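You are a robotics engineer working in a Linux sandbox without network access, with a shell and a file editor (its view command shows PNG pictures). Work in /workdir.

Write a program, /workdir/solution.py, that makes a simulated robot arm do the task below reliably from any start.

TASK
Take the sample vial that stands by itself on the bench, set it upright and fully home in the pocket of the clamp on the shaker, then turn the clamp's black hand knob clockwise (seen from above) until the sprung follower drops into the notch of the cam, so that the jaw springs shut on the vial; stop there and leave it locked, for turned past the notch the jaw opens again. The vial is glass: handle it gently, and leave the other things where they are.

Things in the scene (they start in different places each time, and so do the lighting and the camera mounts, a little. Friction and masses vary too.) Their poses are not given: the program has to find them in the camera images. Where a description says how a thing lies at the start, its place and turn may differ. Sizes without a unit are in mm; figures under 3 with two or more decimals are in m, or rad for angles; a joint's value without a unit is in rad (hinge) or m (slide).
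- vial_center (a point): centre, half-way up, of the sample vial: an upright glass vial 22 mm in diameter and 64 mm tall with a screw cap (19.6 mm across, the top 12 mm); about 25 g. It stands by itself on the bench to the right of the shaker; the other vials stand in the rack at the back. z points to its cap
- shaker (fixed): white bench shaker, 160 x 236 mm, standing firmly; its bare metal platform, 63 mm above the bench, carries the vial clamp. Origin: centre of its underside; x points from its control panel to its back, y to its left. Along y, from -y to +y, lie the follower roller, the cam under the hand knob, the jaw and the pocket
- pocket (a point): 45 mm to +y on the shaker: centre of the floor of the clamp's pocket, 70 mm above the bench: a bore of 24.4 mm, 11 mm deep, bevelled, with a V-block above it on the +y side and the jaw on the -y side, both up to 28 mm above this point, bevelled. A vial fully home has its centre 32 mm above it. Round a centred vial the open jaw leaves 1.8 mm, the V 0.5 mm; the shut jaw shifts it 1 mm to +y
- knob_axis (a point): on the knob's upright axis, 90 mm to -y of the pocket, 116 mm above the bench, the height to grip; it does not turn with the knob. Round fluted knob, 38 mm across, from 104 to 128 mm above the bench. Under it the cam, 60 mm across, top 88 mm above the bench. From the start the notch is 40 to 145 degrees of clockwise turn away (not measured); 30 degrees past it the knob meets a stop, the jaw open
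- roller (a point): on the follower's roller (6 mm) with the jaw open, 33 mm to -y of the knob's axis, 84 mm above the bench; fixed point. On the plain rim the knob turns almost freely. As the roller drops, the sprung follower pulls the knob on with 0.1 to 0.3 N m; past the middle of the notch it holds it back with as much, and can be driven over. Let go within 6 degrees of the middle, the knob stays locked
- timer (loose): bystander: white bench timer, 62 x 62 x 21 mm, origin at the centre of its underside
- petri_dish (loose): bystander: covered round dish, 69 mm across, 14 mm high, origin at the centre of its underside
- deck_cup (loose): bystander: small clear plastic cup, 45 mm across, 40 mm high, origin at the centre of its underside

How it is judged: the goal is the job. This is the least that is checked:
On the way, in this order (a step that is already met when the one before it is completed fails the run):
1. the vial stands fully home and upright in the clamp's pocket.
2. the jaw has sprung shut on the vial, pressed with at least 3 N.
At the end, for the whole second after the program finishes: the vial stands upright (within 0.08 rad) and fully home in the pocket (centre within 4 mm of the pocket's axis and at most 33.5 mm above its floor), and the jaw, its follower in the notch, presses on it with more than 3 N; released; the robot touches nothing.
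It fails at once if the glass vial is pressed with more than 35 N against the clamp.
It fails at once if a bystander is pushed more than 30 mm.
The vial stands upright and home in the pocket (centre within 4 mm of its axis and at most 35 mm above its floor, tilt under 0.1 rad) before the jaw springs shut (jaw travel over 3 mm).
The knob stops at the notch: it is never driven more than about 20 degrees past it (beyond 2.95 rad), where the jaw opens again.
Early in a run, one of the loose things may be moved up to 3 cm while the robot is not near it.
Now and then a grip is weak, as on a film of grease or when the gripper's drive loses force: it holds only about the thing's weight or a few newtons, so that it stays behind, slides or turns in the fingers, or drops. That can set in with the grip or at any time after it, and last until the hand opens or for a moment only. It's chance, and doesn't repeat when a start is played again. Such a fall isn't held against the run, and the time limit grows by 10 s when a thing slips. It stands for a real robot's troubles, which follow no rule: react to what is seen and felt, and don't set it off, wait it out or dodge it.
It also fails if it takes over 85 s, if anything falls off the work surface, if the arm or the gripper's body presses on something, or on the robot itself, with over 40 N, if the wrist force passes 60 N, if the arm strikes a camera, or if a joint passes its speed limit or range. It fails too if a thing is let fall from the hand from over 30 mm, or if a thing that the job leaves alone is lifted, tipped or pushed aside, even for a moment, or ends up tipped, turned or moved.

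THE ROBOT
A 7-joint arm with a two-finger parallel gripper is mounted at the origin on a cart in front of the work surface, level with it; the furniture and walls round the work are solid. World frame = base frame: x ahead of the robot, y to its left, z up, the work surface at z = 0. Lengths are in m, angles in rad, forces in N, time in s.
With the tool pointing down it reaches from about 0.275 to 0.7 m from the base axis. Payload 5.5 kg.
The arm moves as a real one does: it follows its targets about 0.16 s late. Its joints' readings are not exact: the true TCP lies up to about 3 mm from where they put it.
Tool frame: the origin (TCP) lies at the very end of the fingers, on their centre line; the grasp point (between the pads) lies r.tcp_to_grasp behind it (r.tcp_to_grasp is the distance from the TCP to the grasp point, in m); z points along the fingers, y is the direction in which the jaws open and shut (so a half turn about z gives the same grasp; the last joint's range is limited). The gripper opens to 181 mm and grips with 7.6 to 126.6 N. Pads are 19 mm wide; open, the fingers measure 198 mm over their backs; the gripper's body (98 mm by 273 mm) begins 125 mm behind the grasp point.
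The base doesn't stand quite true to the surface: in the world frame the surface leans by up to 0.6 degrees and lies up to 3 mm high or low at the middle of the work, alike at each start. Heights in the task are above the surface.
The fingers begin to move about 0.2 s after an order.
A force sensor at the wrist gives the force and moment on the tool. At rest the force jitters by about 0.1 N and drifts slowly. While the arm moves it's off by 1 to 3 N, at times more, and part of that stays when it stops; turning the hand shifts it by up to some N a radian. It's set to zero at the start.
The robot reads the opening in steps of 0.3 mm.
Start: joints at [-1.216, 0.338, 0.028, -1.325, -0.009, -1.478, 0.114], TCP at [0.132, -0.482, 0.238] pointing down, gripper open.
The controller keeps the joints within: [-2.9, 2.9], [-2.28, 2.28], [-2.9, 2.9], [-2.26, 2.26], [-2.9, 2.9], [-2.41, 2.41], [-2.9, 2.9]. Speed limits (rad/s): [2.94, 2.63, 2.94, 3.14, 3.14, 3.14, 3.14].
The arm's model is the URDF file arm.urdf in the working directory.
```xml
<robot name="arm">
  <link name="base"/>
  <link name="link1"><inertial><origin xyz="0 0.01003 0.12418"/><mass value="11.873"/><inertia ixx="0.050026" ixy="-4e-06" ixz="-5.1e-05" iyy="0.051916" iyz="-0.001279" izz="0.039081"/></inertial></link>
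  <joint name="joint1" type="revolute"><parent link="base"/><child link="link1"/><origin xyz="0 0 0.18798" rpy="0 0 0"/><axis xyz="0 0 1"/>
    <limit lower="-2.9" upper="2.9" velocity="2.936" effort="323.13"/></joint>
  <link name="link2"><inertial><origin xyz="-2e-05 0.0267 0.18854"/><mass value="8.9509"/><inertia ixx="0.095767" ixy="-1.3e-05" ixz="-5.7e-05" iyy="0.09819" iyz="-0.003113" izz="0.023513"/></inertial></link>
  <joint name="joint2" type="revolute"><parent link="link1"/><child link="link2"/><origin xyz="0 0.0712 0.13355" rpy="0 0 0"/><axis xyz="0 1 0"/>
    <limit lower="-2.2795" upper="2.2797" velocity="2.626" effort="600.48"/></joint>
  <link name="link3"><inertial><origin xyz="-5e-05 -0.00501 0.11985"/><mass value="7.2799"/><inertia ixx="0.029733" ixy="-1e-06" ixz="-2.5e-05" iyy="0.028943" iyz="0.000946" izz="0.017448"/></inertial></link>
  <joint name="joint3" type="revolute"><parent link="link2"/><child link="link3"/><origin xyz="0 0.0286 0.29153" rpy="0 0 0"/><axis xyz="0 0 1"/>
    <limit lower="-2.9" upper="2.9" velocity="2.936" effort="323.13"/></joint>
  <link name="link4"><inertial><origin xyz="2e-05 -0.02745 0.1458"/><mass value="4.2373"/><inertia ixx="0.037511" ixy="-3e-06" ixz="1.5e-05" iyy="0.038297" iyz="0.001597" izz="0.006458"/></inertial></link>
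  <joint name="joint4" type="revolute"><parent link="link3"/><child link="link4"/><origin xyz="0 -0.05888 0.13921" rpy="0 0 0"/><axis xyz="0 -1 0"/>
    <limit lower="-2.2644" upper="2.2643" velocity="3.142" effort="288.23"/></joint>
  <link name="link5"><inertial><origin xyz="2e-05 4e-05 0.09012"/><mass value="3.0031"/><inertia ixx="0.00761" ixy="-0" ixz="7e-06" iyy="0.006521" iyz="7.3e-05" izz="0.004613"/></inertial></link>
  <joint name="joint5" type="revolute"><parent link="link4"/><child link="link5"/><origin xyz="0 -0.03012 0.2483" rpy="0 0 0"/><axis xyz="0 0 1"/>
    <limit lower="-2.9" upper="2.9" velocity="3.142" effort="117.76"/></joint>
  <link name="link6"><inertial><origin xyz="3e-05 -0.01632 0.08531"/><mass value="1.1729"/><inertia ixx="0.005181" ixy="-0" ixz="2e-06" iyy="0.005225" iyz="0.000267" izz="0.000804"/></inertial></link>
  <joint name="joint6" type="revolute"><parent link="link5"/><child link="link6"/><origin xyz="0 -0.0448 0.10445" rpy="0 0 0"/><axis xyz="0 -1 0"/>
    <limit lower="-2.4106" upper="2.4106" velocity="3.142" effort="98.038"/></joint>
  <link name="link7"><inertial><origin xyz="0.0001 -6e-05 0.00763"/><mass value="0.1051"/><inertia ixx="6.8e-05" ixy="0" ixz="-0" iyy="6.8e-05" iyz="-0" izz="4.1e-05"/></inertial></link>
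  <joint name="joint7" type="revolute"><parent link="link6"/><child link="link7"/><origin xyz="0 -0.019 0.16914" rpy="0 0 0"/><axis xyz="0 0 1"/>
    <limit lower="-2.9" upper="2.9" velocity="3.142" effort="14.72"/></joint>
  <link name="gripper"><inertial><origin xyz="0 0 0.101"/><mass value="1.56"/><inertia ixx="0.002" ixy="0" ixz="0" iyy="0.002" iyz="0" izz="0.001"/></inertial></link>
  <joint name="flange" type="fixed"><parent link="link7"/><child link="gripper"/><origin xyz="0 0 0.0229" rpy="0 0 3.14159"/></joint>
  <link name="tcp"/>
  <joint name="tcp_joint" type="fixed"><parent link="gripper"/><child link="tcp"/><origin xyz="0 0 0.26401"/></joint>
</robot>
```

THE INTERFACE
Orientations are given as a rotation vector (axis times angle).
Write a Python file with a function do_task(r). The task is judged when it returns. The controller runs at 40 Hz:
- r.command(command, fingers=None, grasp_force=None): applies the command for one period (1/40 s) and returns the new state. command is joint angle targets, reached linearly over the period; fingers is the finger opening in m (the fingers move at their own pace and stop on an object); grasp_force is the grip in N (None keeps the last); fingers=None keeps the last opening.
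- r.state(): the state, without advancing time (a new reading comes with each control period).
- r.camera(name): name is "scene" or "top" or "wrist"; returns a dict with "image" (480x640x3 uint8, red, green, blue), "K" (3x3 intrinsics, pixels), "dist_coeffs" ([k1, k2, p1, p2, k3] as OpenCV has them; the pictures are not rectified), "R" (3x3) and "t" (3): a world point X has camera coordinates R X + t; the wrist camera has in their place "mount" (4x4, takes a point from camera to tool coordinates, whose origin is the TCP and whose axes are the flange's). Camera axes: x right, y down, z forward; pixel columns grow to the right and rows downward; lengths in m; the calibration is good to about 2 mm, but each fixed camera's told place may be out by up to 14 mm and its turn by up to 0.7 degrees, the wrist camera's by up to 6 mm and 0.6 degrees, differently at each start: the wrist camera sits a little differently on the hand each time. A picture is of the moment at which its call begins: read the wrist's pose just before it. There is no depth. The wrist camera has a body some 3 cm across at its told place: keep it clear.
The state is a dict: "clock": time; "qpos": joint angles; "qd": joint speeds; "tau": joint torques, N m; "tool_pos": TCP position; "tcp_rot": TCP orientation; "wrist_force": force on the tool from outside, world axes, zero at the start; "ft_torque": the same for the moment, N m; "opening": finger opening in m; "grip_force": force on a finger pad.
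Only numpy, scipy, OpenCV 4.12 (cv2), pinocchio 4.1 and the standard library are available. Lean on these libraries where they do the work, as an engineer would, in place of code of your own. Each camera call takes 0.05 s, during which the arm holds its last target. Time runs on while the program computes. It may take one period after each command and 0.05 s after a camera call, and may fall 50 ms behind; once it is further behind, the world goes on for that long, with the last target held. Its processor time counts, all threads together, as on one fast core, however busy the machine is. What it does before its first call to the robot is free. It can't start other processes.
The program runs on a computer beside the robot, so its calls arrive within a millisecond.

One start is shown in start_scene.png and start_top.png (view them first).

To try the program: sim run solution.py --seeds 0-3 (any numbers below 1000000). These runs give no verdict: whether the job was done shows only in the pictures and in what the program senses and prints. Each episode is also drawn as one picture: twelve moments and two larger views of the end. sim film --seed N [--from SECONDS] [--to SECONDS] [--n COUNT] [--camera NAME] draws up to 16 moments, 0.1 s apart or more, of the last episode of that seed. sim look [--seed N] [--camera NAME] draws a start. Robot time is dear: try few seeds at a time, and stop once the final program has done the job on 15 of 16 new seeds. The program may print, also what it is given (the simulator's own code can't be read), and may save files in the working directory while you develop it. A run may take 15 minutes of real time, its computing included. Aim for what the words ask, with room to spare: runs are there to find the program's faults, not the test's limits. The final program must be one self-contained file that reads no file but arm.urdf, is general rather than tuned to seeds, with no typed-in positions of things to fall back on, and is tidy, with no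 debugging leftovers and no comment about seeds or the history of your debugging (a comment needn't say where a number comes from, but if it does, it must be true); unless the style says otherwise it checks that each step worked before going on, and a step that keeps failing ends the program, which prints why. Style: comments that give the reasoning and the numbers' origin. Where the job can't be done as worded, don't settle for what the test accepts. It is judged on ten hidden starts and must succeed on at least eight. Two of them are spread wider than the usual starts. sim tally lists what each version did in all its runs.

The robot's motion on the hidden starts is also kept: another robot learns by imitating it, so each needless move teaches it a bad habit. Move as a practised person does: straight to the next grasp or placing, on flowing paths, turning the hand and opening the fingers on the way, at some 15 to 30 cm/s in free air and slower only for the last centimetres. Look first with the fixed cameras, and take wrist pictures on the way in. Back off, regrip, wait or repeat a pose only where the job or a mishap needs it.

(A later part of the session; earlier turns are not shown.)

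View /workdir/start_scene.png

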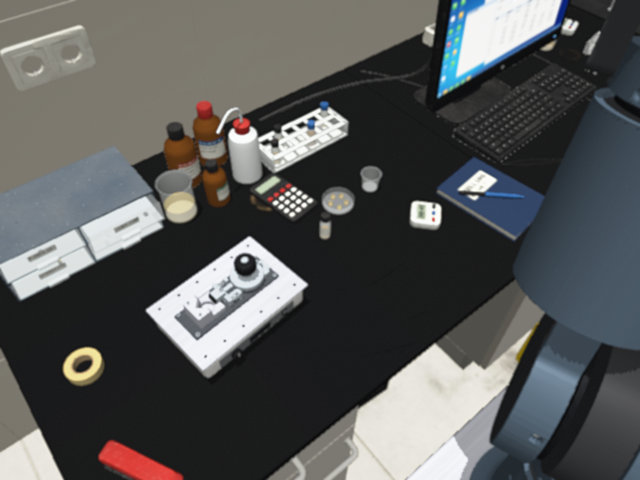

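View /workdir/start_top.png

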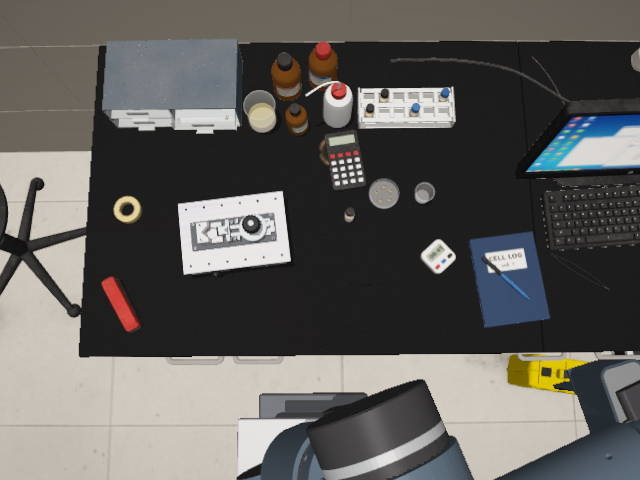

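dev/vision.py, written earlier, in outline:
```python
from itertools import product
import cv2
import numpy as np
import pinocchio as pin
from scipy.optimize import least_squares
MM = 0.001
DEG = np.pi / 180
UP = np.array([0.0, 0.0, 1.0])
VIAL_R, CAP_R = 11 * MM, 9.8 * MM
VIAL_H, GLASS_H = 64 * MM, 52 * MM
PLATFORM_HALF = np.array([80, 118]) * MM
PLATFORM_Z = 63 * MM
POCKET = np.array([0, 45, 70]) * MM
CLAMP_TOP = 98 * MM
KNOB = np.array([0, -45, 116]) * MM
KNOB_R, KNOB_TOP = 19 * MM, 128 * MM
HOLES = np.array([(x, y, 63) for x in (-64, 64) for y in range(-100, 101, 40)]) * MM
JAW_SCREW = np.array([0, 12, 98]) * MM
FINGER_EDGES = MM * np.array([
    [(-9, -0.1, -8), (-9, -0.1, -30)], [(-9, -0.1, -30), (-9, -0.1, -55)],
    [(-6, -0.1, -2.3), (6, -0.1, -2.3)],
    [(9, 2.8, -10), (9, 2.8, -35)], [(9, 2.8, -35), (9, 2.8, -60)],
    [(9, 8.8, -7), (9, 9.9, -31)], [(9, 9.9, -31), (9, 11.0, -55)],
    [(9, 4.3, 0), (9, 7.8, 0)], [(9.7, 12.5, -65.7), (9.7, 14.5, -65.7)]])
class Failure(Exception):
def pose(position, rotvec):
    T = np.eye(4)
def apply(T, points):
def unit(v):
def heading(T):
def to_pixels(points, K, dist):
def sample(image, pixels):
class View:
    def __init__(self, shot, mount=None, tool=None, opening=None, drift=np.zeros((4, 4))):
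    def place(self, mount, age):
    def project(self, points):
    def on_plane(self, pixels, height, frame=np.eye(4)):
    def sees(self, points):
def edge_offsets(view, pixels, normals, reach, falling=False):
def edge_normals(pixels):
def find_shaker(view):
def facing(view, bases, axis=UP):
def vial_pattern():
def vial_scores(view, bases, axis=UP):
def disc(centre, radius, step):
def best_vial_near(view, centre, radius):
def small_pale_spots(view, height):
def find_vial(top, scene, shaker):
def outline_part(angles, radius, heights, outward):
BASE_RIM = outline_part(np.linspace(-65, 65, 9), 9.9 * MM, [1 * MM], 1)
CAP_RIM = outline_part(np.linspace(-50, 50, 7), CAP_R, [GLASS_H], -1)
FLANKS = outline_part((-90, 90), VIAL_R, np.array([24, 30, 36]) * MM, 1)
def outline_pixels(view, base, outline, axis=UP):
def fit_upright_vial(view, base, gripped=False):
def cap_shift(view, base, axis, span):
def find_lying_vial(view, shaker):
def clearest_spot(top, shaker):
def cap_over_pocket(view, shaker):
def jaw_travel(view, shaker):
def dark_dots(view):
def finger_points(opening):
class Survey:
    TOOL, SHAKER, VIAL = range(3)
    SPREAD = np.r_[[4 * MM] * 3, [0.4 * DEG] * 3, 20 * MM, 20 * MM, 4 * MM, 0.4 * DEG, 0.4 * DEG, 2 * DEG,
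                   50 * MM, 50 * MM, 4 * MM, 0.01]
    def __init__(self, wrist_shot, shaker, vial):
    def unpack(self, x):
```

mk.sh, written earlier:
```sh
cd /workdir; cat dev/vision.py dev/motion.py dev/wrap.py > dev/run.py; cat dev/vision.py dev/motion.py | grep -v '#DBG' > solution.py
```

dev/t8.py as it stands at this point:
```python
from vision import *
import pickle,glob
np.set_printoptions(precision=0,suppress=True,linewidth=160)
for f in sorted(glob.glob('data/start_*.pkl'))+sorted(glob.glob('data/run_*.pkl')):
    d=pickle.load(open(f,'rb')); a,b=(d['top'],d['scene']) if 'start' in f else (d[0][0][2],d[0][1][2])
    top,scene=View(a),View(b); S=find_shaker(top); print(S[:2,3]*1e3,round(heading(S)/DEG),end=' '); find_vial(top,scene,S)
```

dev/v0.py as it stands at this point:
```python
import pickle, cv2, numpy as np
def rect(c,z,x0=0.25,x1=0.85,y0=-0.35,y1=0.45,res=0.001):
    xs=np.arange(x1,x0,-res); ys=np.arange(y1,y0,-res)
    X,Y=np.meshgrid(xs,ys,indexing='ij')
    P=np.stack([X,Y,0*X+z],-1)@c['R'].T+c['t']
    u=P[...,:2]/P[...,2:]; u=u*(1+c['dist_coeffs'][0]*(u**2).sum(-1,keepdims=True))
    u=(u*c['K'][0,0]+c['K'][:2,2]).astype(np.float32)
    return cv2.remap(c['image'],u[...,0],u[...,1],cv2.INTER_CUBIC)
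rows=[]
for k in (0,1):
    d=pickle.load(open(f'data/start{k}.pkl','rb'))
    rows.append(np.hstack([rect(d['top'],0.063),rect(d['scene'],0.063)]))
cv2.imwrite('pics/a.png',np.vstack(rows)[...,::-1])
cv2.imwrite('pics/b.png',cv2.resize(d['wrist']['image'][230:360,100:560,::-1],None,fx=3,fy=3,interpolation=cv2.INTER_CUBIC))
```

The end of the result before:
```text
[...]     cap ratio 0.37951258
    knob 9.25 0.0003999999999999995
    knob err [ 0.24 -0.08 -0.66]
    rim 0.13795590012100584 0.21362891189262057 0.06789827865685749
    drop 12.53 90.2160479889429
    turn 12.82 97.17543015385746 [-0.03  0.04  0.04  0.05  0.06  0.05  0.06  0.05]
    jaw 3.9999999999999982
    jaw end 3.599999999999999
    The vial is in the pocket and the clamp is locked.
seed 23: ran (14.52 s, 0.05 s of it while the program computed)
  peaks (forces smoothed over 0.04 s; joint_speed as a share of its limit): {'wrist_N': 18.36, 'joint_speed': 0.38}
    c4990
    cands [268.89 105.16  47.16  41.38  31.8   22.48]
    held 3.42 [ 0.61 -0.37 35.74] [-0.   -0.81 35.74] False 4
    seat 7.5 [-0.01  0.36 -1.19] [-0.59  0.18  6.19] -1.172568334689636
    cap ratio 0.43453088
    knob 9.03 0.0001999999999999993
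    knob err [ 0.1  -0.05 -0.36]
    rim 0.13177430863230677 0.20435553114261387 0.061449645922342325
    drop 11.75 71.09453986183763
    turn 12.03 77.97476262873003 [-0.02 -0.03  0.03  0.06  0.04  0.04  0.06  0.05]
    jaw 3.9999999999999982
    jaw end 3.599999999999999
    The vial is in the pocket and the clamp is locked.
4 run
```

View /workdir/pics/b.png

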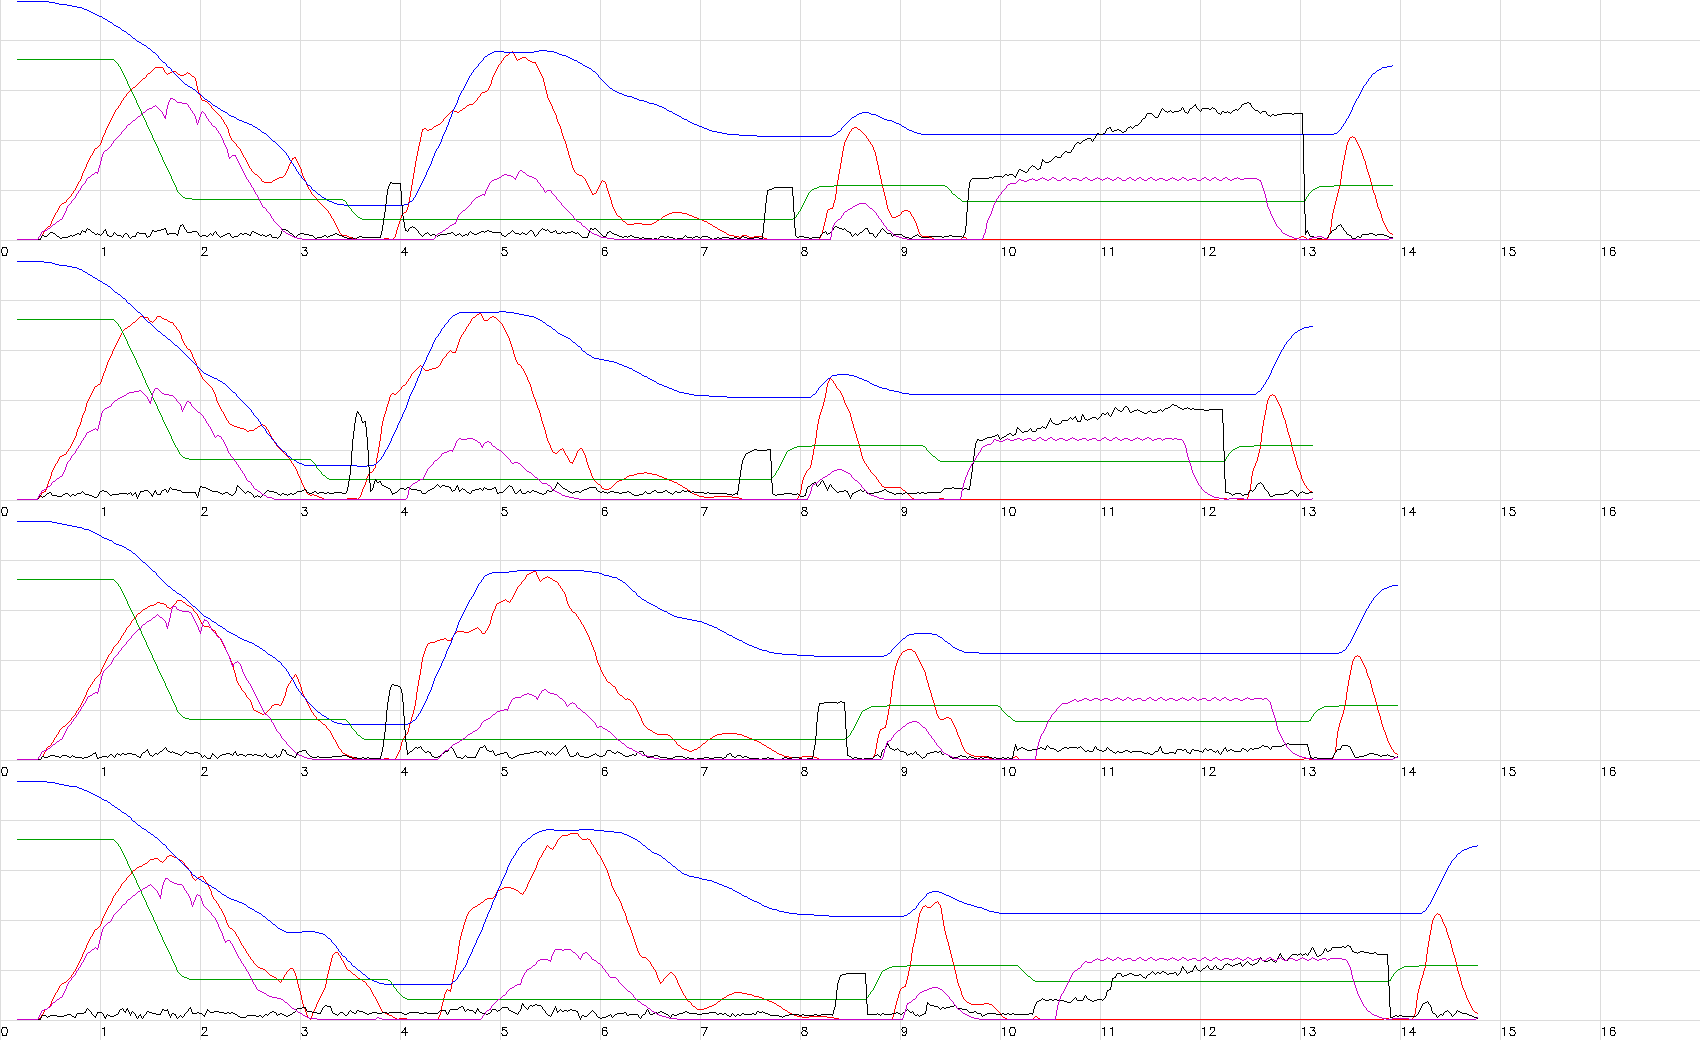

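```bash
cd /workdir; cat > dev/t9.py <<'E'
from vision import *
import pickle,glob
np.set_printoptions(precision=0,suppress=True,linewidth=200)
ims=[]
for f in sorted(glob.glob('data/run_*.pkl')):
    d=pickle.load(open(f,'rb')); top,scene=View(d[0][0][2]),View(d[0][1][2]); shaker=find_shaker(top)
    spots = small_pale_spots(top, 20 * MM); local = apply(np.linalg.inv(shaker), spots); reach = np.linalg.norm(spots, axis=1)
    spots = spots[(local[:, 1] < -PLATFORM_HALF[1]) & (reach > 0.25) & (reach < 0.75)]
    out=[]
    for s in spots:
        b,a=best_vial_near(top,s,.006); c,e=best_vial_near(scene,b,.04); out.append((a+e,a,e,b[0]*1e3,b[1]*1e3,*((c-b)[:2]*1e3)))
    out=np.array(sorted(out)[::-1]); print(f[9:14],out[0],out[1],out[2])
    if 'cb53d' in f:
      for v,k in ((top,0),(scene,1)):
        im=d[0][k][2]['image'][...,::-1].copy()
        for n,o in enumerate(out[:3]): cv2.putText(im,str(n),tuple(v.project(np.r_[o[3:5]+k*o[5:7],0]*MM).astype(int)+(8,8)),0,.5,(0,0,255))
        ims.append(cv2.resize(im[100:330,200:520],None,fx=2.5,fy=2.5))
cv2.imwrite('pics/a.png',np.hstack(ims))
E
python dev/t9.py | grep -v cands
```

View /workdir/pics/a.png

```text
03a67 [ 188.  104.   84.  546. -109.  -23.    8.] [ 103.   39.   64.  598. -274.  -30.   16.] [  69.   11.   58.  462. -294.    0.   23.]
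0c8dc [ 187.  102.   85.  429. -104.    9.   -2.] [  99.   36.   63.  588. -255.    9.    7.] [  73.  -15.   88.  444. -250.   35.    8.]
31c02 [250. 107. 143. 503. -84. -23.  17.] [ 119.   36.   83.  637. -253.  -28.   29.] [  70.   -2.   72.  450. -461.   23.   17.]
573fd [195. 103.  92. 593. -61. -24.   3.] [ 101.   36.   65.  604. -268.  -28.   13.] [  72.  -10.   82.  451. -266.   -4.   28.]
5a541 [ 147.  103.   44.  551. -149.   14.   -1.] [  98.   32.   66.  586. -288.   14.    2.] [  66.   59.    7.  134. -601.   13.   32.]
61b15 [ 238.  115.  123.  524. -223.    1.    2.] [ 189.   66.  123.  526. -226.   -1.    5.] [ 108.   38.   70.  655. -253.   -1.    7.]
77ff9 [ 176.   90.   86.  551. -299.   -8.  -16.] [ 107.   40.   67.  626. -290.  -10.  -10.] [  73.  -14.   87.  463. -248.   17.    1.]
88e02 [237. 112. 125. 548. -91.  11. -10.] [ 129.   41.   88.  576. -208.    9.   -2.] [  76.   76.    0.  -13. -344.   -6.  -42.]
8b7bb [ 197.   94.  104.  543. -182.   12.   10.] [ 181.   77.  104.  544. -185.   11.   13.] [ 101.   32.   69.  581. -266.   10.   15.]
8c1f1 [ 223.  107.  116.  516. -183.  -20.   -8.] [ 113.   38.   75.  600. -256.  -24.   -3.] [  67.    8.   59.  451. -269.    7.    0.]
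91828 [ 233.  118.  115.  532. -233.  -19.    1.] [ 162.   46.  116.  534. -237.  -22.    5.] [  98.   32.   66.  630. -277.  -23.    8.]
9bc05 [ 228.  117.  111.  556. -226.   -4.    5.] [ 208.   97.  111.  558. -228.   -5.    6.] [ 109.   40.   69.  654. -252.   -6.   10.]
a102c [ 248.  109.  138.  560. -267.    8.    1.] [ 113.   38.   74.  628. -285.    6.    9.] [  69.  -13.   83.  418. -262.   31.   20.]
a1254 [172. 104.  68. 590. -92.  -4.  -8.] [ 105.   43.   62.  669. -282.   -1.   -6.] [  85.    9.   76.  491. -263.   24.    2.]
a34e2 [225. 115. 110. 591. -76.   0.  16.] [ 113.   39.   74.  623. -300.   -2.   25.] [  81.   66.   15.   -0. -366.   26.   27.]
c4990 [ 274.  118.  156.  429. -117.   -8.   10.] [ 114.   33.   81.  637. -251.  -15.   29.] [  84.    5.   80.  487. -289.   11.   34.]
cb2b1 [ 222.   99.  123.  494. -223.    2.   -1.] [  94.   27.   67.  584. -297.    4.   10.] [  71.   29.   42.  705. -231.  -18.   28.]
cb53d [ 191.   91.  100.  545. -158.  -18.   -3.] [ 187.   88.  100.  545. -160.  -18.   -1.] [ 103.   33.   69.  596. -271.  -22.    4.]
dfcc6 [199. 101.  97. 501. -99.   8.  -3.] [  99.   34.   66.  567. -244.    8.    2.] [  58.   52.    6.   94. -582.   41.   -4.]
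fbb89 [ 203.  107.   96.  536. -216.  -22.   20.] [  99.   32.   67.  566. -302.  -24.   27.] [  53.   46.    7.  106. -593.   33.   22.]
```

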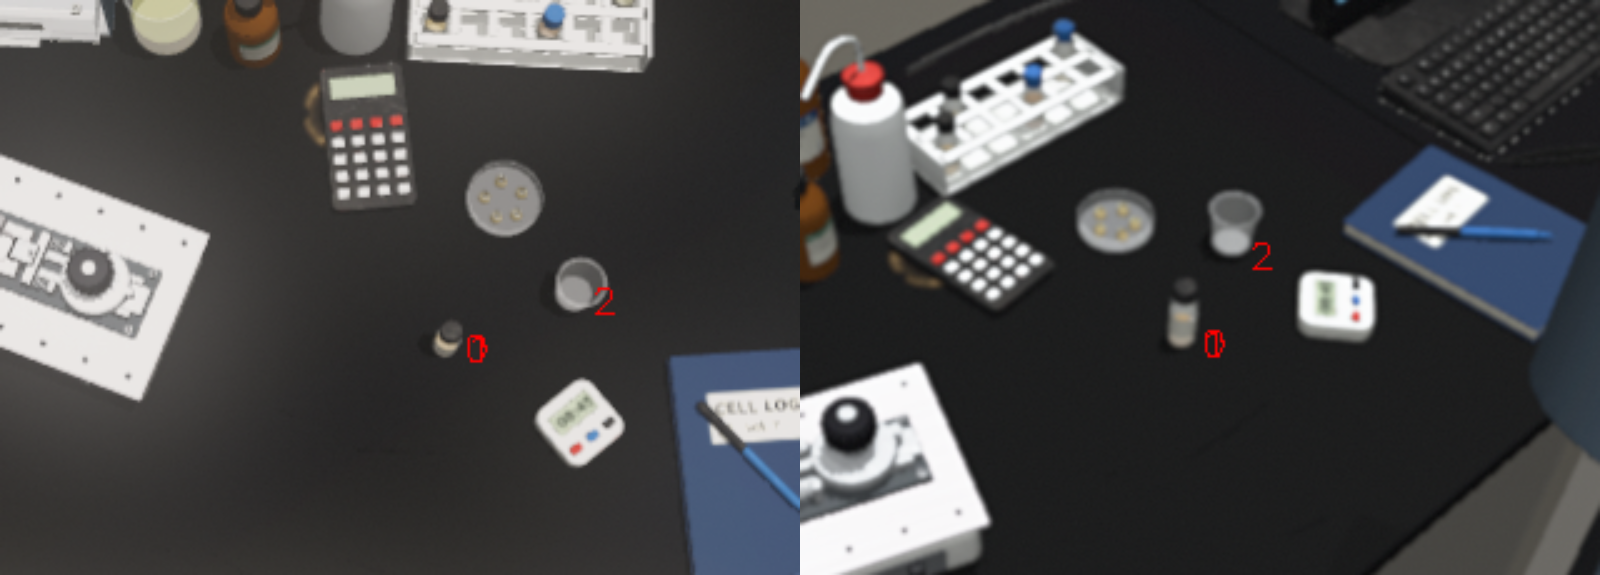

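```bash
cd /workdir && cat dev/mk.sh dev/ed.py && cat dev/vision.py
```

```bash
cd /workdir && cat -n dev/motion.py | sed -n 1,330p
```

```bash
cd /workdir && cat -n dev/motion.py | sed -n '331,$p'; cat dev/wrap.py
```

```text
cd /workdir; cat dev/vision.py dev/motion.py dev/wrap.py > dev/run.py; cat dev/vision.py dev/motion.py | grep -v '#DBG' > solution.py
for f in drop knob stay miss; do cat dev/run.py dev/f_$f.py > dev/inject_$f.py; done
def rep(s,a,b):
    assert a in s,a
    return s.replace(a,b)
def between(s,a,b,new):
    i=s.index(a); j=s.index(b,i); return s[:i]+new+s[j:]
"""Set the lone sample vial in the shaker's clamp and lock the clamp with its knob.

The fixed cameras give the shaker and the vial to 2 or 3 cm. The pocket leaves only
0.5 mm, so wrist pictures taken on the way go into one least-squares fit (Survey) of the
wrist camera's mount, the shaker's pose and the vial's place. The last millimetre of
seating the vial, and the notch of the cam, are found by feel.

Units are m, rad, N and s. "Task" marks a figure from the task's description, "measured"
one taken from the robot's own pictures or sensors.
"""
from itertools import product

import cv2
import numpy as np
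import pinocchio as pin
from scipy.optimize import least_squares

cv2.setNumThreads(1)  # processor time counts over all threads

MM = 0.001
DEG = np.pi / 180
UP = np.array([0.0, 0.0, 1.0])

# The vial (task).
VIAL_R, CAP_R = 11 * MM, 9.8 * MM
VIAL_H, GLASS_H = 64 * MM, 52 * MM

# The shaker in its own frame (task).
PLATFORM_HALF = np.array([80, 118]) * MM
PLATFORM_Z = 63 * MM
POCKET = np.array([0, 45, 70]) * MM
CLAMP_TOP = 98 * MM
KNOB = np.array([0, -45, 116]) * MM
KNOB_R, KNOB_TOP = 19 * MM, 128 * MM
# The platform's twelve dark holes, and the screw on top of the open jaw (measured).
HOLES = np.array([(x, y, 63) for x in (-64, 64) for y in range(-100, 101, 40)]) * MM
JAW_SCREW = np.array([0, 12, 98]) * MM

# Straight edges of one finger in the tool frame, y counted outward from the pad's face
# (measured): the pad's far edge in two parts, the pad's end, the line between pad and
# finger in two parts, the finger's back in two parts, its tip and its shoulder.
FINGER_EDGES = MM * np.array([
    [(-9, -0.1, -8), (-9, -0.1, -30)], [(-9, -0.1, -30), (-9, -0.1, -55)],
    [(-6, -0.1, -2.3), (6, -0.1, -2.3)],
    [(9, 2.8, -10), (9, 2.8, -35)], [(9, 2.8, -35), (9, 2.8, -60)],
    [(9, 8.8, -7), (9, 9.9, -31)], [(9, 9.9, -31), (9, 11.0, -55)],
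    [(9, 4.3, 0), (9, 7.8, 0)], [(9.7, 12.5, -65.7), (9.7, 14.5, -65.7)]])


class Failure(Exception):
    """A step that cannot be completed; the message says why."""


# ------------------------------------------------------------------------- geometry

def pose(position, rotvec):
    T = np.eye(4)
    T[:3, :3] = pin.exp3(np.asarray(rotvec, float))
    T[:3, 3] = position
    return T


def apply(T, points):
    return points @ T[:3, :3].T + T[:3, 3]


def unit(v):
    return v / np.linalg.norm(v, axis=-1, keepdims=True)


def heading(T):
    return np.arctan2(T[1, 0], T[0, 0])


def to_pixels(points, K, dist):
    """Camera-frame points to pixels. Written out because cv2.projectPoints also computes
    Jacobians, which is too slow for the many points of the searches below."""
    x, y = points[..., 0] / points[..., 2], points[..., 1] / points[..., 2]
    k1, k2, p1, p2, k3 = dist
    r2 = np.minimum(x * x + y * y, 3.0)  # keeps far-out points from folding into the picture
    radial = 1 + r2 * (k1 + r2 * (k2 + r2 * k3))
    u = x * radial + 2 * p1 * x * y + p2 * (r2 + 2 * x * x)
    v = y * radial + 2 * p2 * x * y + p1 * (r2 + 2 * y * y)
    return np.stack([K[0, 0] * u + K[0, 2], K[1, 1] * v + K[1, 2]], -1)


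def sample(image, pixels):
    """Bilinear samples of a float image at an array of pixels; 0 outside it."""
    grid = pixels.reshape(len(pixels), -1, 2).astype(np.float32)
    return cv2.remap(image, grid, None, cv2.INTER_LINEAR).reshape(pixels.shape[:-1] + image.shape[2:])


class View:
    """A picture and the pose of the camera that took it. Wrist pictures also carry the
    tool's pose, the rate of change of its inverse, and the finger opening."""

    def __init__(self, shot, mount=None, tool=None, opening=None, drift=np.zeros((4, 4))):
        self.K, self.dist = np.asarray(shot["K"]), np.asarray(shot["dist_coeffs"])
        self.colour = cv2.GaussianBlur(shot["image"].astype(np.float32), (0, 0), 0.7)
        self.grey = cv2.cvtColor(self.colour, cv2.COLOR_RGB2GRAY)
        self.tool, self.opening, self.drift = tool, opening, drift
        if tool is None:
            self.camera = np.linalg.inv(pose(shot["t"], pin.log3(np.asarray(shot["R"]))))
        else:
            self.to_tool = np.linalg.inv(tool)
            self.place(mount, 0.0)

    def place(self, mount, age):
        """Set the poses for a mount, and for a picture that is age seconds old."""
        self.tool = np.linalg.inv(self.to_tool - age * self.drift)
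        self.camera = self.tool @ mount

    def project(self, points):
        return to_pixels(apply(np.linalg.inv(self.camera), points), self.K, self.dist)

    def on_plane(self, pixels, height, frame=np.eye(4)):
        """Where the pixels' rays meet the plane z = height of a frame, in that frame."""
        xy = cv2.undistortPoints(np.reshape(pixels, (-1, 1, 2)).astype(float), self.K, self.dist)[:, 0]
        T = np.linalg.inv(frame) @ self.camera
        rays = np.c_[xy, np.ones(len(xy))] @ T[:3, :3].T
        return T[:3, 3] + rays * (height - T[2, 3]) / rays[:, 2:]

    def sees(self, points):
        """Which points lie in the picture and are not behind the gripper."""
        u = self.project(points)
        clear = (u > 4).all(-1) & (u < np.array(self.grey.shape[::-1]) - 5).all(-1)
        if self.tool is None:
            return clear
        # Follow each line of sight to the plane of the fingers' front faces.
        back = np.linalg.inv(self.tool)
        eye = apply(back, self.camera[:3, 3])
        ray = apply(back, points) - eye
        for face in (9 * MM, -9 * MM):
            share = (face - eye[0]) / np.minimum(ray[..., 0], -1e-6)
            y, z = eye[1] + share * ray[..., 1], eye[2] + share * ray[..., 2]
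            out = np.abs(y) - self.opening / 2
            back_of_finger = 12 * MM + np.maximum(-z, 0) * 0.06 + (z < -58 * MM) * 25 * MM
            clear &= ~((share < 1) & (z < 6 * MM) & (out > -2 * MM) & (out < back_of_finger))
        return clear & (u[..., 1] < 330)  # the gripper's body fills the rows from about 340 on


def edge_offsets(view, pixels, normals, reach, falling=False):
    """Distance along each normal to the strongest edge within reach (pixels), and whether
    one was found. pixels is (edges, samples, 2); an edge's samples are averaged. With
    falling, only bright-to-dark edges count."""
    step = 0.25
    along = np.arange(-reach - 1, reach + 1 + step / 2, step)
    profile = sample(view.colour, pixels[:, :, None] + normals[:, None, None] * along[:, None]).mean(1)
    # The lens blurs light, not grey levels: undo the gamma, or bright sides seem 0.7 px too wide.
    light = (profile / 255) ** 2.2
    drop = light[:, :-8] - light[:, 8:]
    slope = drop.sum(-1) if falling else np.linalg.norm(drop, axis=-1)
    peak = slope.argmax(1)
    top = np.clip(slope - 0.7 * slope.max(1, keepdims=True), 0, None)
    top *= np.abs(np.arange(slope.shape[1]) - peak[:, None]) <= 5
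    offsets = top @ along[4:-4] / (top.sum(1) + 1e-12)
    rows = np.arange(len(peak))
    contrast = np.linalg.norm(profile[rows, peak] - profile[rows, peak + 8], axis=-1)
    # 14 grey levels is several times the noise that is left after averaging.
    return offsets, (contrast > 14) & (peak > 1) & (peak < slope.shape[1] - 2) & (slope.max(1) > 0)


def edge_normals(pixels):
    tangent = unit(pixels[:, -1] - pixels[:, 0])
    return np.c_[-tangent[:, 1], tangent[:, 0]]


# ----------------------------------------------------------------- finding the things

def find_shaker(view):
    """The shaker's pose from the top camera: the bright, platform-sized rectangle."""
    best, best_misfit = None, 0.25
    for level in (50, 75, 100, 130, 160):  # glare lifts the black bench, shadow dims the platform
        # Opening the mask parts the platform from a pale neighbour that touches its corner.
        mask = cv2.morphologyEx((view.grey > level).astype(np.uint8), cv2.MORPH_OPEN, np.ones((3, 3), np.uint8))
        contours, _ = cv2.findContours(mask, cv2.RETR_LIST, cv2.CHAIN_APPROX_SIMPLE)
        for contour in contours:
            if not 3000 < cv2.contourArea(contour) < 20000:
                continue
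            outline = (view.on_plane(contour, PLATFORM_Z)[:, :2] / MM).astype(np.float32)
            centre, size, angle = cv2.minAreaRect(outline)
            misfit = np.abs(np.sort(size) * MM / (2 * PLATFORM_HALF) - 1).sum()
            misfit += 1 - cv2.contourArea(outline) / np.prod(size)
            if misfit < best_misfit:
                yaw = (angle + (90 if size[0] > size[1] else 0)) * DEG
                best, best_misfit = (np.r_[centre, 0] * MM, yaw), misfit
    if best is None:
        raise Failure("the top camera does not show the shaker")
    # Of the rectangle's two directions, the right one has the black knob where it belongs.
    turns = [pose(best[0], ((best[1] + half + np.pi) % (2 * np.pi) - np.pi) * UP) for half in (0, np.pi)]
    ring = KNOB + 13 * MM * np.array([(np.cos(a), np.sin(a), 0) for a in np.arange(12) * np.pi / 6])
    return min(turns, key=lambda T: sample(view.grey, view.project(apply(T, ring))).mean())


def facing(view, bases, axis=UP):
    """Unit vectors square to a vial's axis: toward the camera, and across."""
    across = unit(np.cross(axis, view.camera[:3, 3] - bases))
    return np.cross(across, axis), across


def vial_pattern():
    """Points (toward the camera, across, along the axis) on a vial's pale body, on its
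    dark cap, and just outside its outline."""
    body = [(0.85 * VIAL_R * np.cos(a), 0.85 * VIAL_R * np.sin(a), z * MM)
            for a in (-0.7, 0, 0.7) for z in (8, 20, 32)]
    cap = [(x * MM, y * MM, VIAL_H) for x, y in ((0, 0), (7, 0), (-5, 0), (0, 5), (0, -5))]
    gap = VIAL_R + 5 * MM
    around = [(gap * np.cos(a), gap * np.sin(a), 0) for a in (-1.57, -0.8, 0, 0.8, 1.57)]
    around += [(0, side * gap, z * MM) for side in (-1, 1) for z in (20, 40)]
    around += [(gap * np.cos(a), gap * np.sin(a), VIAL_H) for a in (1.57, 2.36, 3.14, -2.36, -1.57)]
    return np.array(body + cap + around), len(body), len(body) + len(cap)


def vial_scores(view, bases, axis=UP):
    """How well a vial with its base at each point explains the picture, in grey levels:
    the body must be paler than its surroundings and than the cap all over."""
    pattern, n_body, n_vial = vial_pattern()
    toward, across = facing(view, bases, axis)
    frames = np.stack([toward, across, np.broadcast_to(axis, bases.shape)], 1)
    grey = sample(view.grey, view.project(bases[:, None] + pattern @ frames))
    body, cap, around = grey[:, :n_body], grey[:, n_body:n_vial], grey[:, n_vial:]
    pale = body.mean(1) - body.std(1)
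    dark = around.mean(1) + 0.7 * around.std(1)
    return (pale - dark + np.minimum(pale - cap.mean(1) - cap.std(1) - (pale - dark) / 2, 0)) * view.sees(bases)


def disc(centre, radius, step):
    """Grid points within a level disc."""
    span = np.arange(-int(radius / step), int(radius / step) + 1) * step
    x, y = np.meshgrid(span, span)
    return centre + np.stack([x, y, 0 * x], -1)[np.hypot(x, y) <= radius]


def best_vial_near(view, centre, radius):
    """The best base point within a radius, coarse to fine, and its score."""
    for reach, step in ((radius, 3 * MM), (3 * MM, 0.75 * MM)):
        bases = disc(centre, reach, step)
        scores = vial_scores(view, bases)
        centre = bases[scores.argmax()]
    return centre, scores.max()


def small_pale_spots(view, height):
    """Level positions of pale spots no wider than a vial."""
    size = int(45 * MM * view.K[0, 0] / view.camera[2, 3]) | 1
    spots = cv2.morphologyEx(view.grey, cv2.MORPH_TOPHAT, np.ones((size, size), np.uint8))
    _, _, stats, centres = cv2.connectedComponentsWithStats((spots > 35).astype(np.uint8))
    keep = (stats[:, 4] >= 6) & (stats[:, 2:4].max(1) < 2 * size)
    return view.on_plane(centres[keep], height) * (1, 1, 0) if keep.any() else np.zeros((0, 3))


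def find_vial(top, scene, shaker):
    """The lone vial's base: the spot right of the shaker that looks like an upright vial
    to both fixed cameras. The vials in the rack have no dark bench round them."""
    spots = small_pale_spots(top, 20 * MM)
    local = apply(np.linalg.inv(shaker), spots)
    reach = np.linalg.norm(spots, axis=1)
    spots = spots[(local[:, 1] < -PLATFORM_HALF[1]) & (reach > 0.25) & (reach < 0.75)]
    if not len(spots):
        raise Failure("no vial is seen to the right of the shaker")
    nearby = disc(np.zeros(3), 6 * MM, 2 * MM)
    scores = vial_scores(top, (spots[:, None] + nearby).reshape(-1, 3)).reshape(len(spots), -1)
    found = []
    for i in np.argsort(-scores.max(1))[:6]:
        base = spots[i] + nearby[scores[i].argmax()]
        # Each camera may be 14 mm and 0.7 degrees out (task), so they can disagree by 4 cm.
        found.append((scores[i].max() + best_vial_near(scene, base, 40 * MM)[1], base))
    print('cands', np.sort([f[0] for f in found])[::-1]) #DBG
    score, base = max(found, key=lambda f: f[0])
    if score < 30:
        raise Failure("no vial is seen to the right of the shaker")
    return base


def outline_part(angles, radius, heights, outward):
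    return [(a * DEG, radius, h, outward) for a in angles for h in heights]


# Edges of the vial's pale part, as (angle round the axis from the camera's side, radius,
# height, +1 if the dark side is outward). The rim that shows at the base lies about 1 mm
# inside the glass (measured).
BASE_RIM = outline_part(np.linspace(-65, 65, 9), 9.9 * MM, [1 * MM], 1)
CAP_RIM = outline_part(np.linspace(-50, 50, 7), CAP_R, [GLASS_H], -1)
FLANKS = outline_part((-90, 90), VIAL_R, np.array([24, 30, 36]) * MM, 1)


def outline_pixels(view, base, outline, axis=UP):
    """The outline's points in space, their pixels, and the normals from pale to dark."""
    angle, radius, height, outward = np.array(outline).T[..., None]
    toward, across = facing(view, base, axis)
    rim = np.cos(angle) * toward + np.sin(angle) * across
    points = base + radius * rim + height * axis
    pixels = view.project(points)
    return points, pixels, outward * unit(view.project(points + MM * rim) - pixels)


def fit_upright_vial(view, base, gripped=False):
    """Slide a guess of the base over the bench until the outline fits; None if it will
    not. A third unknown takes up the swelling of pale things in a bright exposure."""
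    flanks = [] if gripped else FLANKS
    # The cap's edge comes first: from a rough guess, a band on the glass would pass for the base.
    for outline, reach in ((CAP_RIM + flanks, 5.0), (CAP_RIM + flanks, 2.0), (BASE_RIM + CAP_RIM + flanks, 2.0)):
        points, pixels, normals = outline_pixels(view, base, outline)
        offsets, found = edge_offsets(view, pixels[:, None], normals, reach, falling=True)
< truncated lines 312-319 >
...ase + np.r_[fit.x[:2], 0] * MM
    # Good fits leave about 0.2 px (measured).
    return base if np.median(np.abs(fit.fun)) < 0.45 else None


def cap_shift(view, base, axis, span):
    """How far up its axis the vial is from where base puts it, within span, judged by the
    edge between pale glass and dark cap, which needs no background. None if it is gone."""
    shifts = np.arange(*span, 0.5 * MM)
    points, _, normals = outline_pixels(view, base, CAP_RIM, axis)
    pixels = view.project(points + shifts[:, None, None] * axis)
    pale, dark, cap = (sample(view.grey, pixels + k * normals) for k in (-1.2, 1.2, 6))
    # Beyond the edge it must stay dark, which a shadow's edge or a screw does not.
    step = (pale / 255) ** 2.2 - (np.maximum(dark, cap) / 255) ** 2.2
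    best = step.mean(1).argmax()
    sure = np.sort(pale[best] / (np.maximum(dark, cap)[best] + 10))[1] > 1.25
    return shifts[best] if sure else None


def find_lying_vial(view, shaker):
    """(score, centre, axis toward the cap) of the best vial lying on the bench, or None."""
    spots = small_pale_spots(view, VIAL_R) + (shaker[2, 3] + VIAL_R) * UP
    beside = (np.abs(apply(np.linalg.inv(shaker), spots)[:, :2]) > PLATFORM_HALF).any(1)
    spots = spots[beside & (np.linalg.norm(spots, axis=1) < 0.75)]
    if not len(spots):
        return None
    # The pale part is the middle of the glass; round it lies the dark bench.
    along, across = np.meshgrid([-16, -8, 0, 8, 16], [-5, 0, 5])
    inside = np.c_[along.ravel(), across.ravel()] * MM
    outside = np.array([(a, side * 17) for a in (-20, -7, 7, 20) for side in (-1, 1)] + [(-33, 0), (33, 0)]) * MM
    angles = np.arange(0, np.pi, 5 * DEG)
    frames = np.array([[(np.cos(a), np.sin(a), 0), (-np.sin(a), np.cos(a), 0)] for a in angles])
    pale, dark = (sample(view.grey, view.project(spots[:, None, None] + part @ frames)) for part in (inside, outside))
    scores = pale.mean(2) - pale.std(2) - dark.mean(2) - dark.std(2)
    i, j = np.unravel_index(scores.argmax(), scores.shape)
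    # Centre and direction from the moments of the pale patch, seen square on.
    grid = np.stack(np.meshgrid(np.arange(-40, 41), np.arange(-17, 18)), -1) * MM
    patch = sample(view.colour, view.project(spots[i] + grid @ frames[j]))
    mask = patch.mean(2) > (pale[i, j].min() + np.median(dark[i, j])) / 2
    if scores[i, j] < 30 or mask.sum() < 500:
        return None
    middle = grid[mask].mean(0)
    spread, directions = np.linalg.eigh(np.cov(grid[mask].T))
    width, length = np.sqrt(12 * spread)
    if abs(width - 2 * VIAL_R) > 4 * MM or abs(length - GLASS_H) > 7 * MM:
        return None
    # The yellowish contents show at the end away from the cap.
    yellow = (patch[..., 0] - patch[..., 2])[mask] / patch.mean(2)[mask]
    direction = directions[:, 1] * -np.sign((grid[mask] - middle) @ directions[:, 1] @ yellow)
    axis = direction @ frames[j]
    return scores[i, j], spots[i] + middle @ frames[j] + (VIAL_H - GLASS_H) / 2 * axis, axis


def clearest_spot(top, shaker):
    """The middle of the widest patch of bare bench within easy reach, right of the shaker."""
    step = 4 * MM
    x, y = np.meshgrid(np.arange(0.2, 0.8, step), np.arange(-0.6, 0.6, step))
    points = np.stack([x, y, 0 * x + shaker[2, 3]], -1)
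    grey = sample(top.grey, top.project(points))
    # Bare bench is dark and even; dark things still have edges.
    bare = (grey < 90) & (cv2.morphologyEx(grey, cv2.MORPH_GRADIENT, np.ones((3, 3), np.uint8)) < 22)
    room = cv2.distanceTransform(bare.astype(np.uint8), cv2.DIST_L2, 5)
    handy = (np.abs(np.hypot(x, y) - 0.54) < 0.07) & (x > np.abs(y))  # leaves the elbow room to lean
    handy &= apply(np.linalg.inv(shaker), points)[..., 1] < -PLATFORM_HALF[1] - 0.1
    return points.reshape(-1, 3)[(room * handy).argmax()]


def cap_over_pocket(view, shaker):
    """Whether the dark cap is where an upright vial in the pocket has it."""
    top = apply(shaker, POCKET + VIAL_H * UP)
    if not view.sees(top):
        return False
    points = disc(top, 18 * MM, 2 * MM)
    radius, grey = np.linalg.norm(points - top, axis=1), sample(view.grey, view.project(points))
    ratio = np.percentile(grey[radius < 6 * MM], 80) / (np.median(grey[radius > 13 * MM]) + 1)
    print('cap ratio', ratio) #DBG
    return ratio < 0.7  # the empty pocket gives over 0.8, the cap 0.2 to 0.5 (measured)


def jaw_travel(view, shaker):
    """How far the jaw has moved toward the pocket, by the dark socket of its screw; None if
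    that is hidden or cannot be made out."""
    across, travel = np.meshgrid(np.arange(-0.8, 0.9, 0.4) * MM, np.arange(-2, 6, 0.2) * MM)
    centres = JAW_SCREW + np.stack([across, travel, 0 * travel], -1).reshape(-1, 3)
    if not view.sees(apply(shaker, centres)).all():
        return None
    turn = np.arange(8) * np.pi / 4
    ring = 2.2 * MM * np.c_[np.cos(turn), np.sin(turn), 0 * turn]
    socket = sample(view.grey, view.project(apply(shaker, centres)))
    head = sample(view.grey, view.project(apply(shaker, centres[:, None] + ring)))
    # Darker than its surroundings on every side, which the edge of a shadow is not.
    depth = (head.min(1) - socket) / (head.min(1) + 10)
    return travel.ravel()[depth.argmax()] if depth.max() > 0.08 else None


def dark_dots(view):
    """Sub-pixel centres of small round dark dots on an even, pale ground."""
    ground = cv2.morphologyEx(view.grey, cv2.MORPH_CLOSE, np.ones((9, 9), np.uint8))
    depth = (ground - view.grey) / (ground + 10)
    _, _, stats, _ = cv2.connectedComponentsWithStats(((depth > 0.2) & (ground > 60)).astype(np.uint8))
    dots = []
    for x, y, w, h, area in stats[1:]:
        if area >= 3 and max(w, h) < 10 and abs(w - h) < 3 and min(x, y) > 1:
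            box = np.s_[y - 2:y + h + 2, x - 2:x + w + 2]
            patch = view.grey[box]
            border = np.r_[patch[0], patch[-1], patch[:, 0], patch[:, -1]]
            if border.min() > 0.55 * border.max():
                m = cv2.moments(np.clip(depth[box] - 0.15, 0, None))
                dots.append((x - 2 + m["m10"] / m["m00"], y - 2 + m["m01"] / m["m00"]))
    return np.reshape(dots, (-1, 2))


def finger_points(opening):
    """Five points along each edge of both fingers, in the tool frame."""
    share = np.linspace(0, 1, 5)[:, None]
    one = FINGER_EDGES[:, :1] * (1 - share) + FINGER_EDGES[:, 1:] * share + (0, opening / 2, 0)
    return np.concatenate([one, one * (1, -1, 1)])


class Survey:
    """The joint fit of the wrist camera's mount, the shaker's pose and the vial's base to
    all wrist pictures. The fingers' edges tie the camera to the hand; the platform's
    holes and the vial's outline tie the things to the camera. In dim light the exposure is
    long, and a moving hand's picture shows where it was some 10 ms before (measured), so
    that age is fitted too."""

    TOOL, SHAKER, VIAL = range(3)
    # What is known beforehand: the task's bounds on the mount (6 mm, 0.6 degrees), on the
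    # fixed cameras and on the bench (3 mm, 0.6 degrees), taken as about 1.5 sigma.
    SPREAD = np.r_[[4 * MM] * 3, [0.4 * DEG] * 3, 20 * MM, 20 * MM, 4 * MM, 0.4 * DEG, 0.4 * DEG, 2 * DEG,
                   50 * MM, 50 * MM, 4 * MM, 0.01]

    def __init__(self, wrist_shot, shaker, vial):
        self.K, self.dist = np.asarray(wrist_shot["K"]), np.asarray(wrist_shot["dist_coeffs"])
        self.start = np.array(wrist_shot["mount"]), shaker, vial
        self.x = np.zeros(len(self.SPREAD))
        self.mount, self.shaker, self.vial, self.age = self.unpack(self.x)
        # One row per measurement: kind, point (3), image direction (2), pixel position along
        # it, sigma, TCP (3), world-to-tool transform (12) and its rate of change (12).
        self.rows = np.zeros((0, 35))
        self.shaker_seen = self.vial_seen = 0
        self.first_views = []

    def unpack(self, x):
        x = x * self.SPREAD
        mount, shaker, vial = self.start
        mount = pose(x[:3], (0, 0, 0)) @ mount @ pose((0, 0, 0), x[3:6])
        return mount, shaker @ pose(x[6:9], x[9:12]), vial + x[12:15], x[15]

    def add(self, view, kind, points, directions, positions, sigma):
        where = np.r_[sigma, view.tool[:3, 3], view.to_tool[:3].ravel(), view.drift[:3].ravel()]
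        n = len(points)
        self.rows = np.r_[self.rows, np.c_[np.full(n, kind), points, directions, positions, np.tile(where, (n, 1))]]

    def add_points(self, view, kind, points, pixels, sigma):
        # A smeared point is less sure: by what it moves in 3 ms, at about 1 px to the mm.
        where = apply(self.shaker, points.mean(0)) if kind == self.SHAKER else self.vial
        sigma = np.hypot(sigma, 0.003 * np.linalg.norm(apply(view.drift, where)) / MM)
        self.add(view, kind, np.repeat(points, 2, 0), np.tile(np.eye(2), (len(points), 1)), np.ravel(pixels), sigma)

    def solve(self, view):
        kind, points, directions, positions, sigma, tcp, to_tool, drift = np.split(self.rows, [1, 4, 6, 7, 8, 11, 23], 1)
        on_tool, on_shaker = kind == self.TOOL, kind == self.SHAKER
        # The arm's own error changes over its workspace, so pictures taken far from where
        # the hand is now count less: about a pixel's doubt for 20 cm.
        far = np.linalg.norm(tcp - view.tool[:3, 3], axis=1) * ~on_tool[:, 0]
        sigma = np.hypot(sigma[:, 0], far / 0.2)

        def residuals(x):
            mount, shaker, vial, age = self.unpack(x)
            back = (to_tool - age * drift).reshape(-1, 3, 4)
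            world = np.where(on_shaker, apply(shaker, points), vial)
            tool = np.where(on_tool, points, np.einsum("nij,nj->ni", back[:, :, :3], world) + back[:, :, 3])
            pixels = to_pixels((tool - mount[:3, 3]) @ mount[:3, :3], self.K, self.dist)
            same_bench = (vial - shaker[:3, 3]) @ shaker[:3, 2] / (1.5 * MM)
            return np.r_[((pixels * directions).sum(1) - positions[:, 0]) / sigma, x, same_bench]

        self.x = least_squares(residuals, self.x, loss="soft_l1", f_scale=1.5, max_nfev=6, ftol=1e-3).x
        self.mount, self.shaker, self.vial, self.age = self.unpack(self.x)
        view.place(self.mount, self.age)

    def lock_on_fingers(self, view, last):
        """Find the fingers in the first pictures: try every shift of the camera that its
        told error allows (6 mm, and 2.6 mm more at the fingertips for 0.6 degrees). The
        votes of several pictures, each with another background, are summed."""
        points = finger_points(view.opening)
        normals = edge_normals(view.project(apply(view.tool, points)))[:, None]
        span = np.arange(-8.4, 8.5, 1.2) * MM
        shifts = np.stack(np.meshgrid(span, span, np.arange(-5, 5.1, 2.5) * MM), -1).reshape(-1, 3)
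        pixels = view.project(apply(view.tool, points - shifts[:, None, None]))
        change = sample(view.colour, pixels + 1.2 * normals) - sample(view.colour, pixels - 1.2 * normals)
        # Contrast counts only up to a finger's own against the black bench, and an edge is as
        # good as its middling sample, so a bright edge in the background cannot win.
        votes = np.tanh(np.median(np.linalg.norm(change, axis=-1), axis=2) / 40).sum(1)
        self.first_views.append((view, votes))
        if last:
            self.x[:3] = shifts[sum(votes for _, votes in self.first_views).argmax()] / self.SPREAD[:3]
            self.mount = self.unpack(self.x)[0]
            for earlier, _ in self.first_views:
                earlier.place(self.mount, 0.0)
                self.add_fingers(earlier)
            if len(self.rows) < 20:
                raise Failure("the wrist camera does not show the fingers")
            self.solve(view)

    def add_fingers(self, view):
        points = finger_points(view.opening)
        pixels = view.project(apply(view.tool, points))
        normals = edge_normals(pixels)
        offsets, found = edge_offsets(view, pixels, normals, 2.5)
        positions = (pixels[:, 2] * normals).sum(1) + offsets
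        self.add(view, self.TOOL, points[found, 2], normals[found], positions[found], 0.4)

    def add_vial(self, view):
        """Measure the standing vial. It may have been moved by 3 cm (task), so it is
        sought widely, and pictures of a former place are forgotten."""
        base, score = best_vial_near(view, self.vial, (45 if self.vial_seen else 65) * MM)
        base = fit_upright_vial(view, base) if score > 25 else None
        if base is None:
            return False
        if np.linalg.norm(base - self.vial) > 8 * MM:
            self.forget_vial(base)
        self.add_points(view, self.VIAL, np.zeros((1, 3)), view.project(base), 0.3)
        self.vial_seen += 1
        return True

    def forget_vial(self, base):
        self.rows = self.rows[self.rows[:, 0] != self.VIAL]
        self.start = self.start[0], self.start[1], base * (1, 1, 0)
        self.x[12:15] = 0, 0, base[2] / self.SPREAD[14]
        self.vial, self.vial_seen = base, 0

    def add_shaker(self, view):
        """Measure the platform's holes."""
        if view.sees(apply(self.shaker, HOLES)).sum() < (2 if self.shaker_seen else 4):
            return False
        dots = dark_dots(view)
        if not len(dots):
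            return False
        gaps = view.on_plane(dots, PLATFORM_Z, self.shaker)[:, None] - HOLES
        shift = np.zeros(3) if self.shaker_seen else self.lock_on_holes(view, gaps)
        if shift is None:
            return False
        distance = np.linalg.norm(gaps - shift, axis=-1)
        found = (distance.min(0) < 4 * MM) & view.sees(apply(self.shaker, HOLES + shift))
        if found.sum() < (2 if self.shaker_seen else 4):
            return False
        self.x[6:8] += shift[:2] / self.SPREAD[6:8]
        self.add_points(view, self.SHAKER, HOLES[found], dots[distance.argmin(0)[found]], 0.2)
        self.shaker_seen += 1
        return True

    def lock_on_holes(self, view, gaps):
        """The shift that lays the holes on the dots. The holes repeat every 40 mm, about
        the top camera's error, so the platform's end must also be where it belongs."""
        ends = np.array([(x * MM, side * PLATFORM_HALF[1], PLATFORM_Z)
                         for side in (-1, 1) for x in range(-70, 71, 20)])
        inward = -np.sign(ends) * (0, 6 * MM, 0)
        best, best_count = None, 3
        for shift in gaps[np.linalg.norm(gaps, axis=-1) < 45 * MM]:
            count = (np.linalg.norm(gaps - shift, axis=-1).min(0) < 4 * MM).sum()
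            if count <= best_count:
                continue
            # Outside is sampled well clear of the shaker's white side wall.
            inside, outside = (apply(self.shaker, ends + shift + k * inward) for k in (1, -5))
            seen = view.sees(inside) & view.sees(outside)
            step = sample(view.grey, view.project(inside)) > 1.5 * sample(view.grey, view.project(outside))
            if seen.sum() >= 3 and step[seen].mean() > 0.7:
                best, best_count = shift, count
        return best
```

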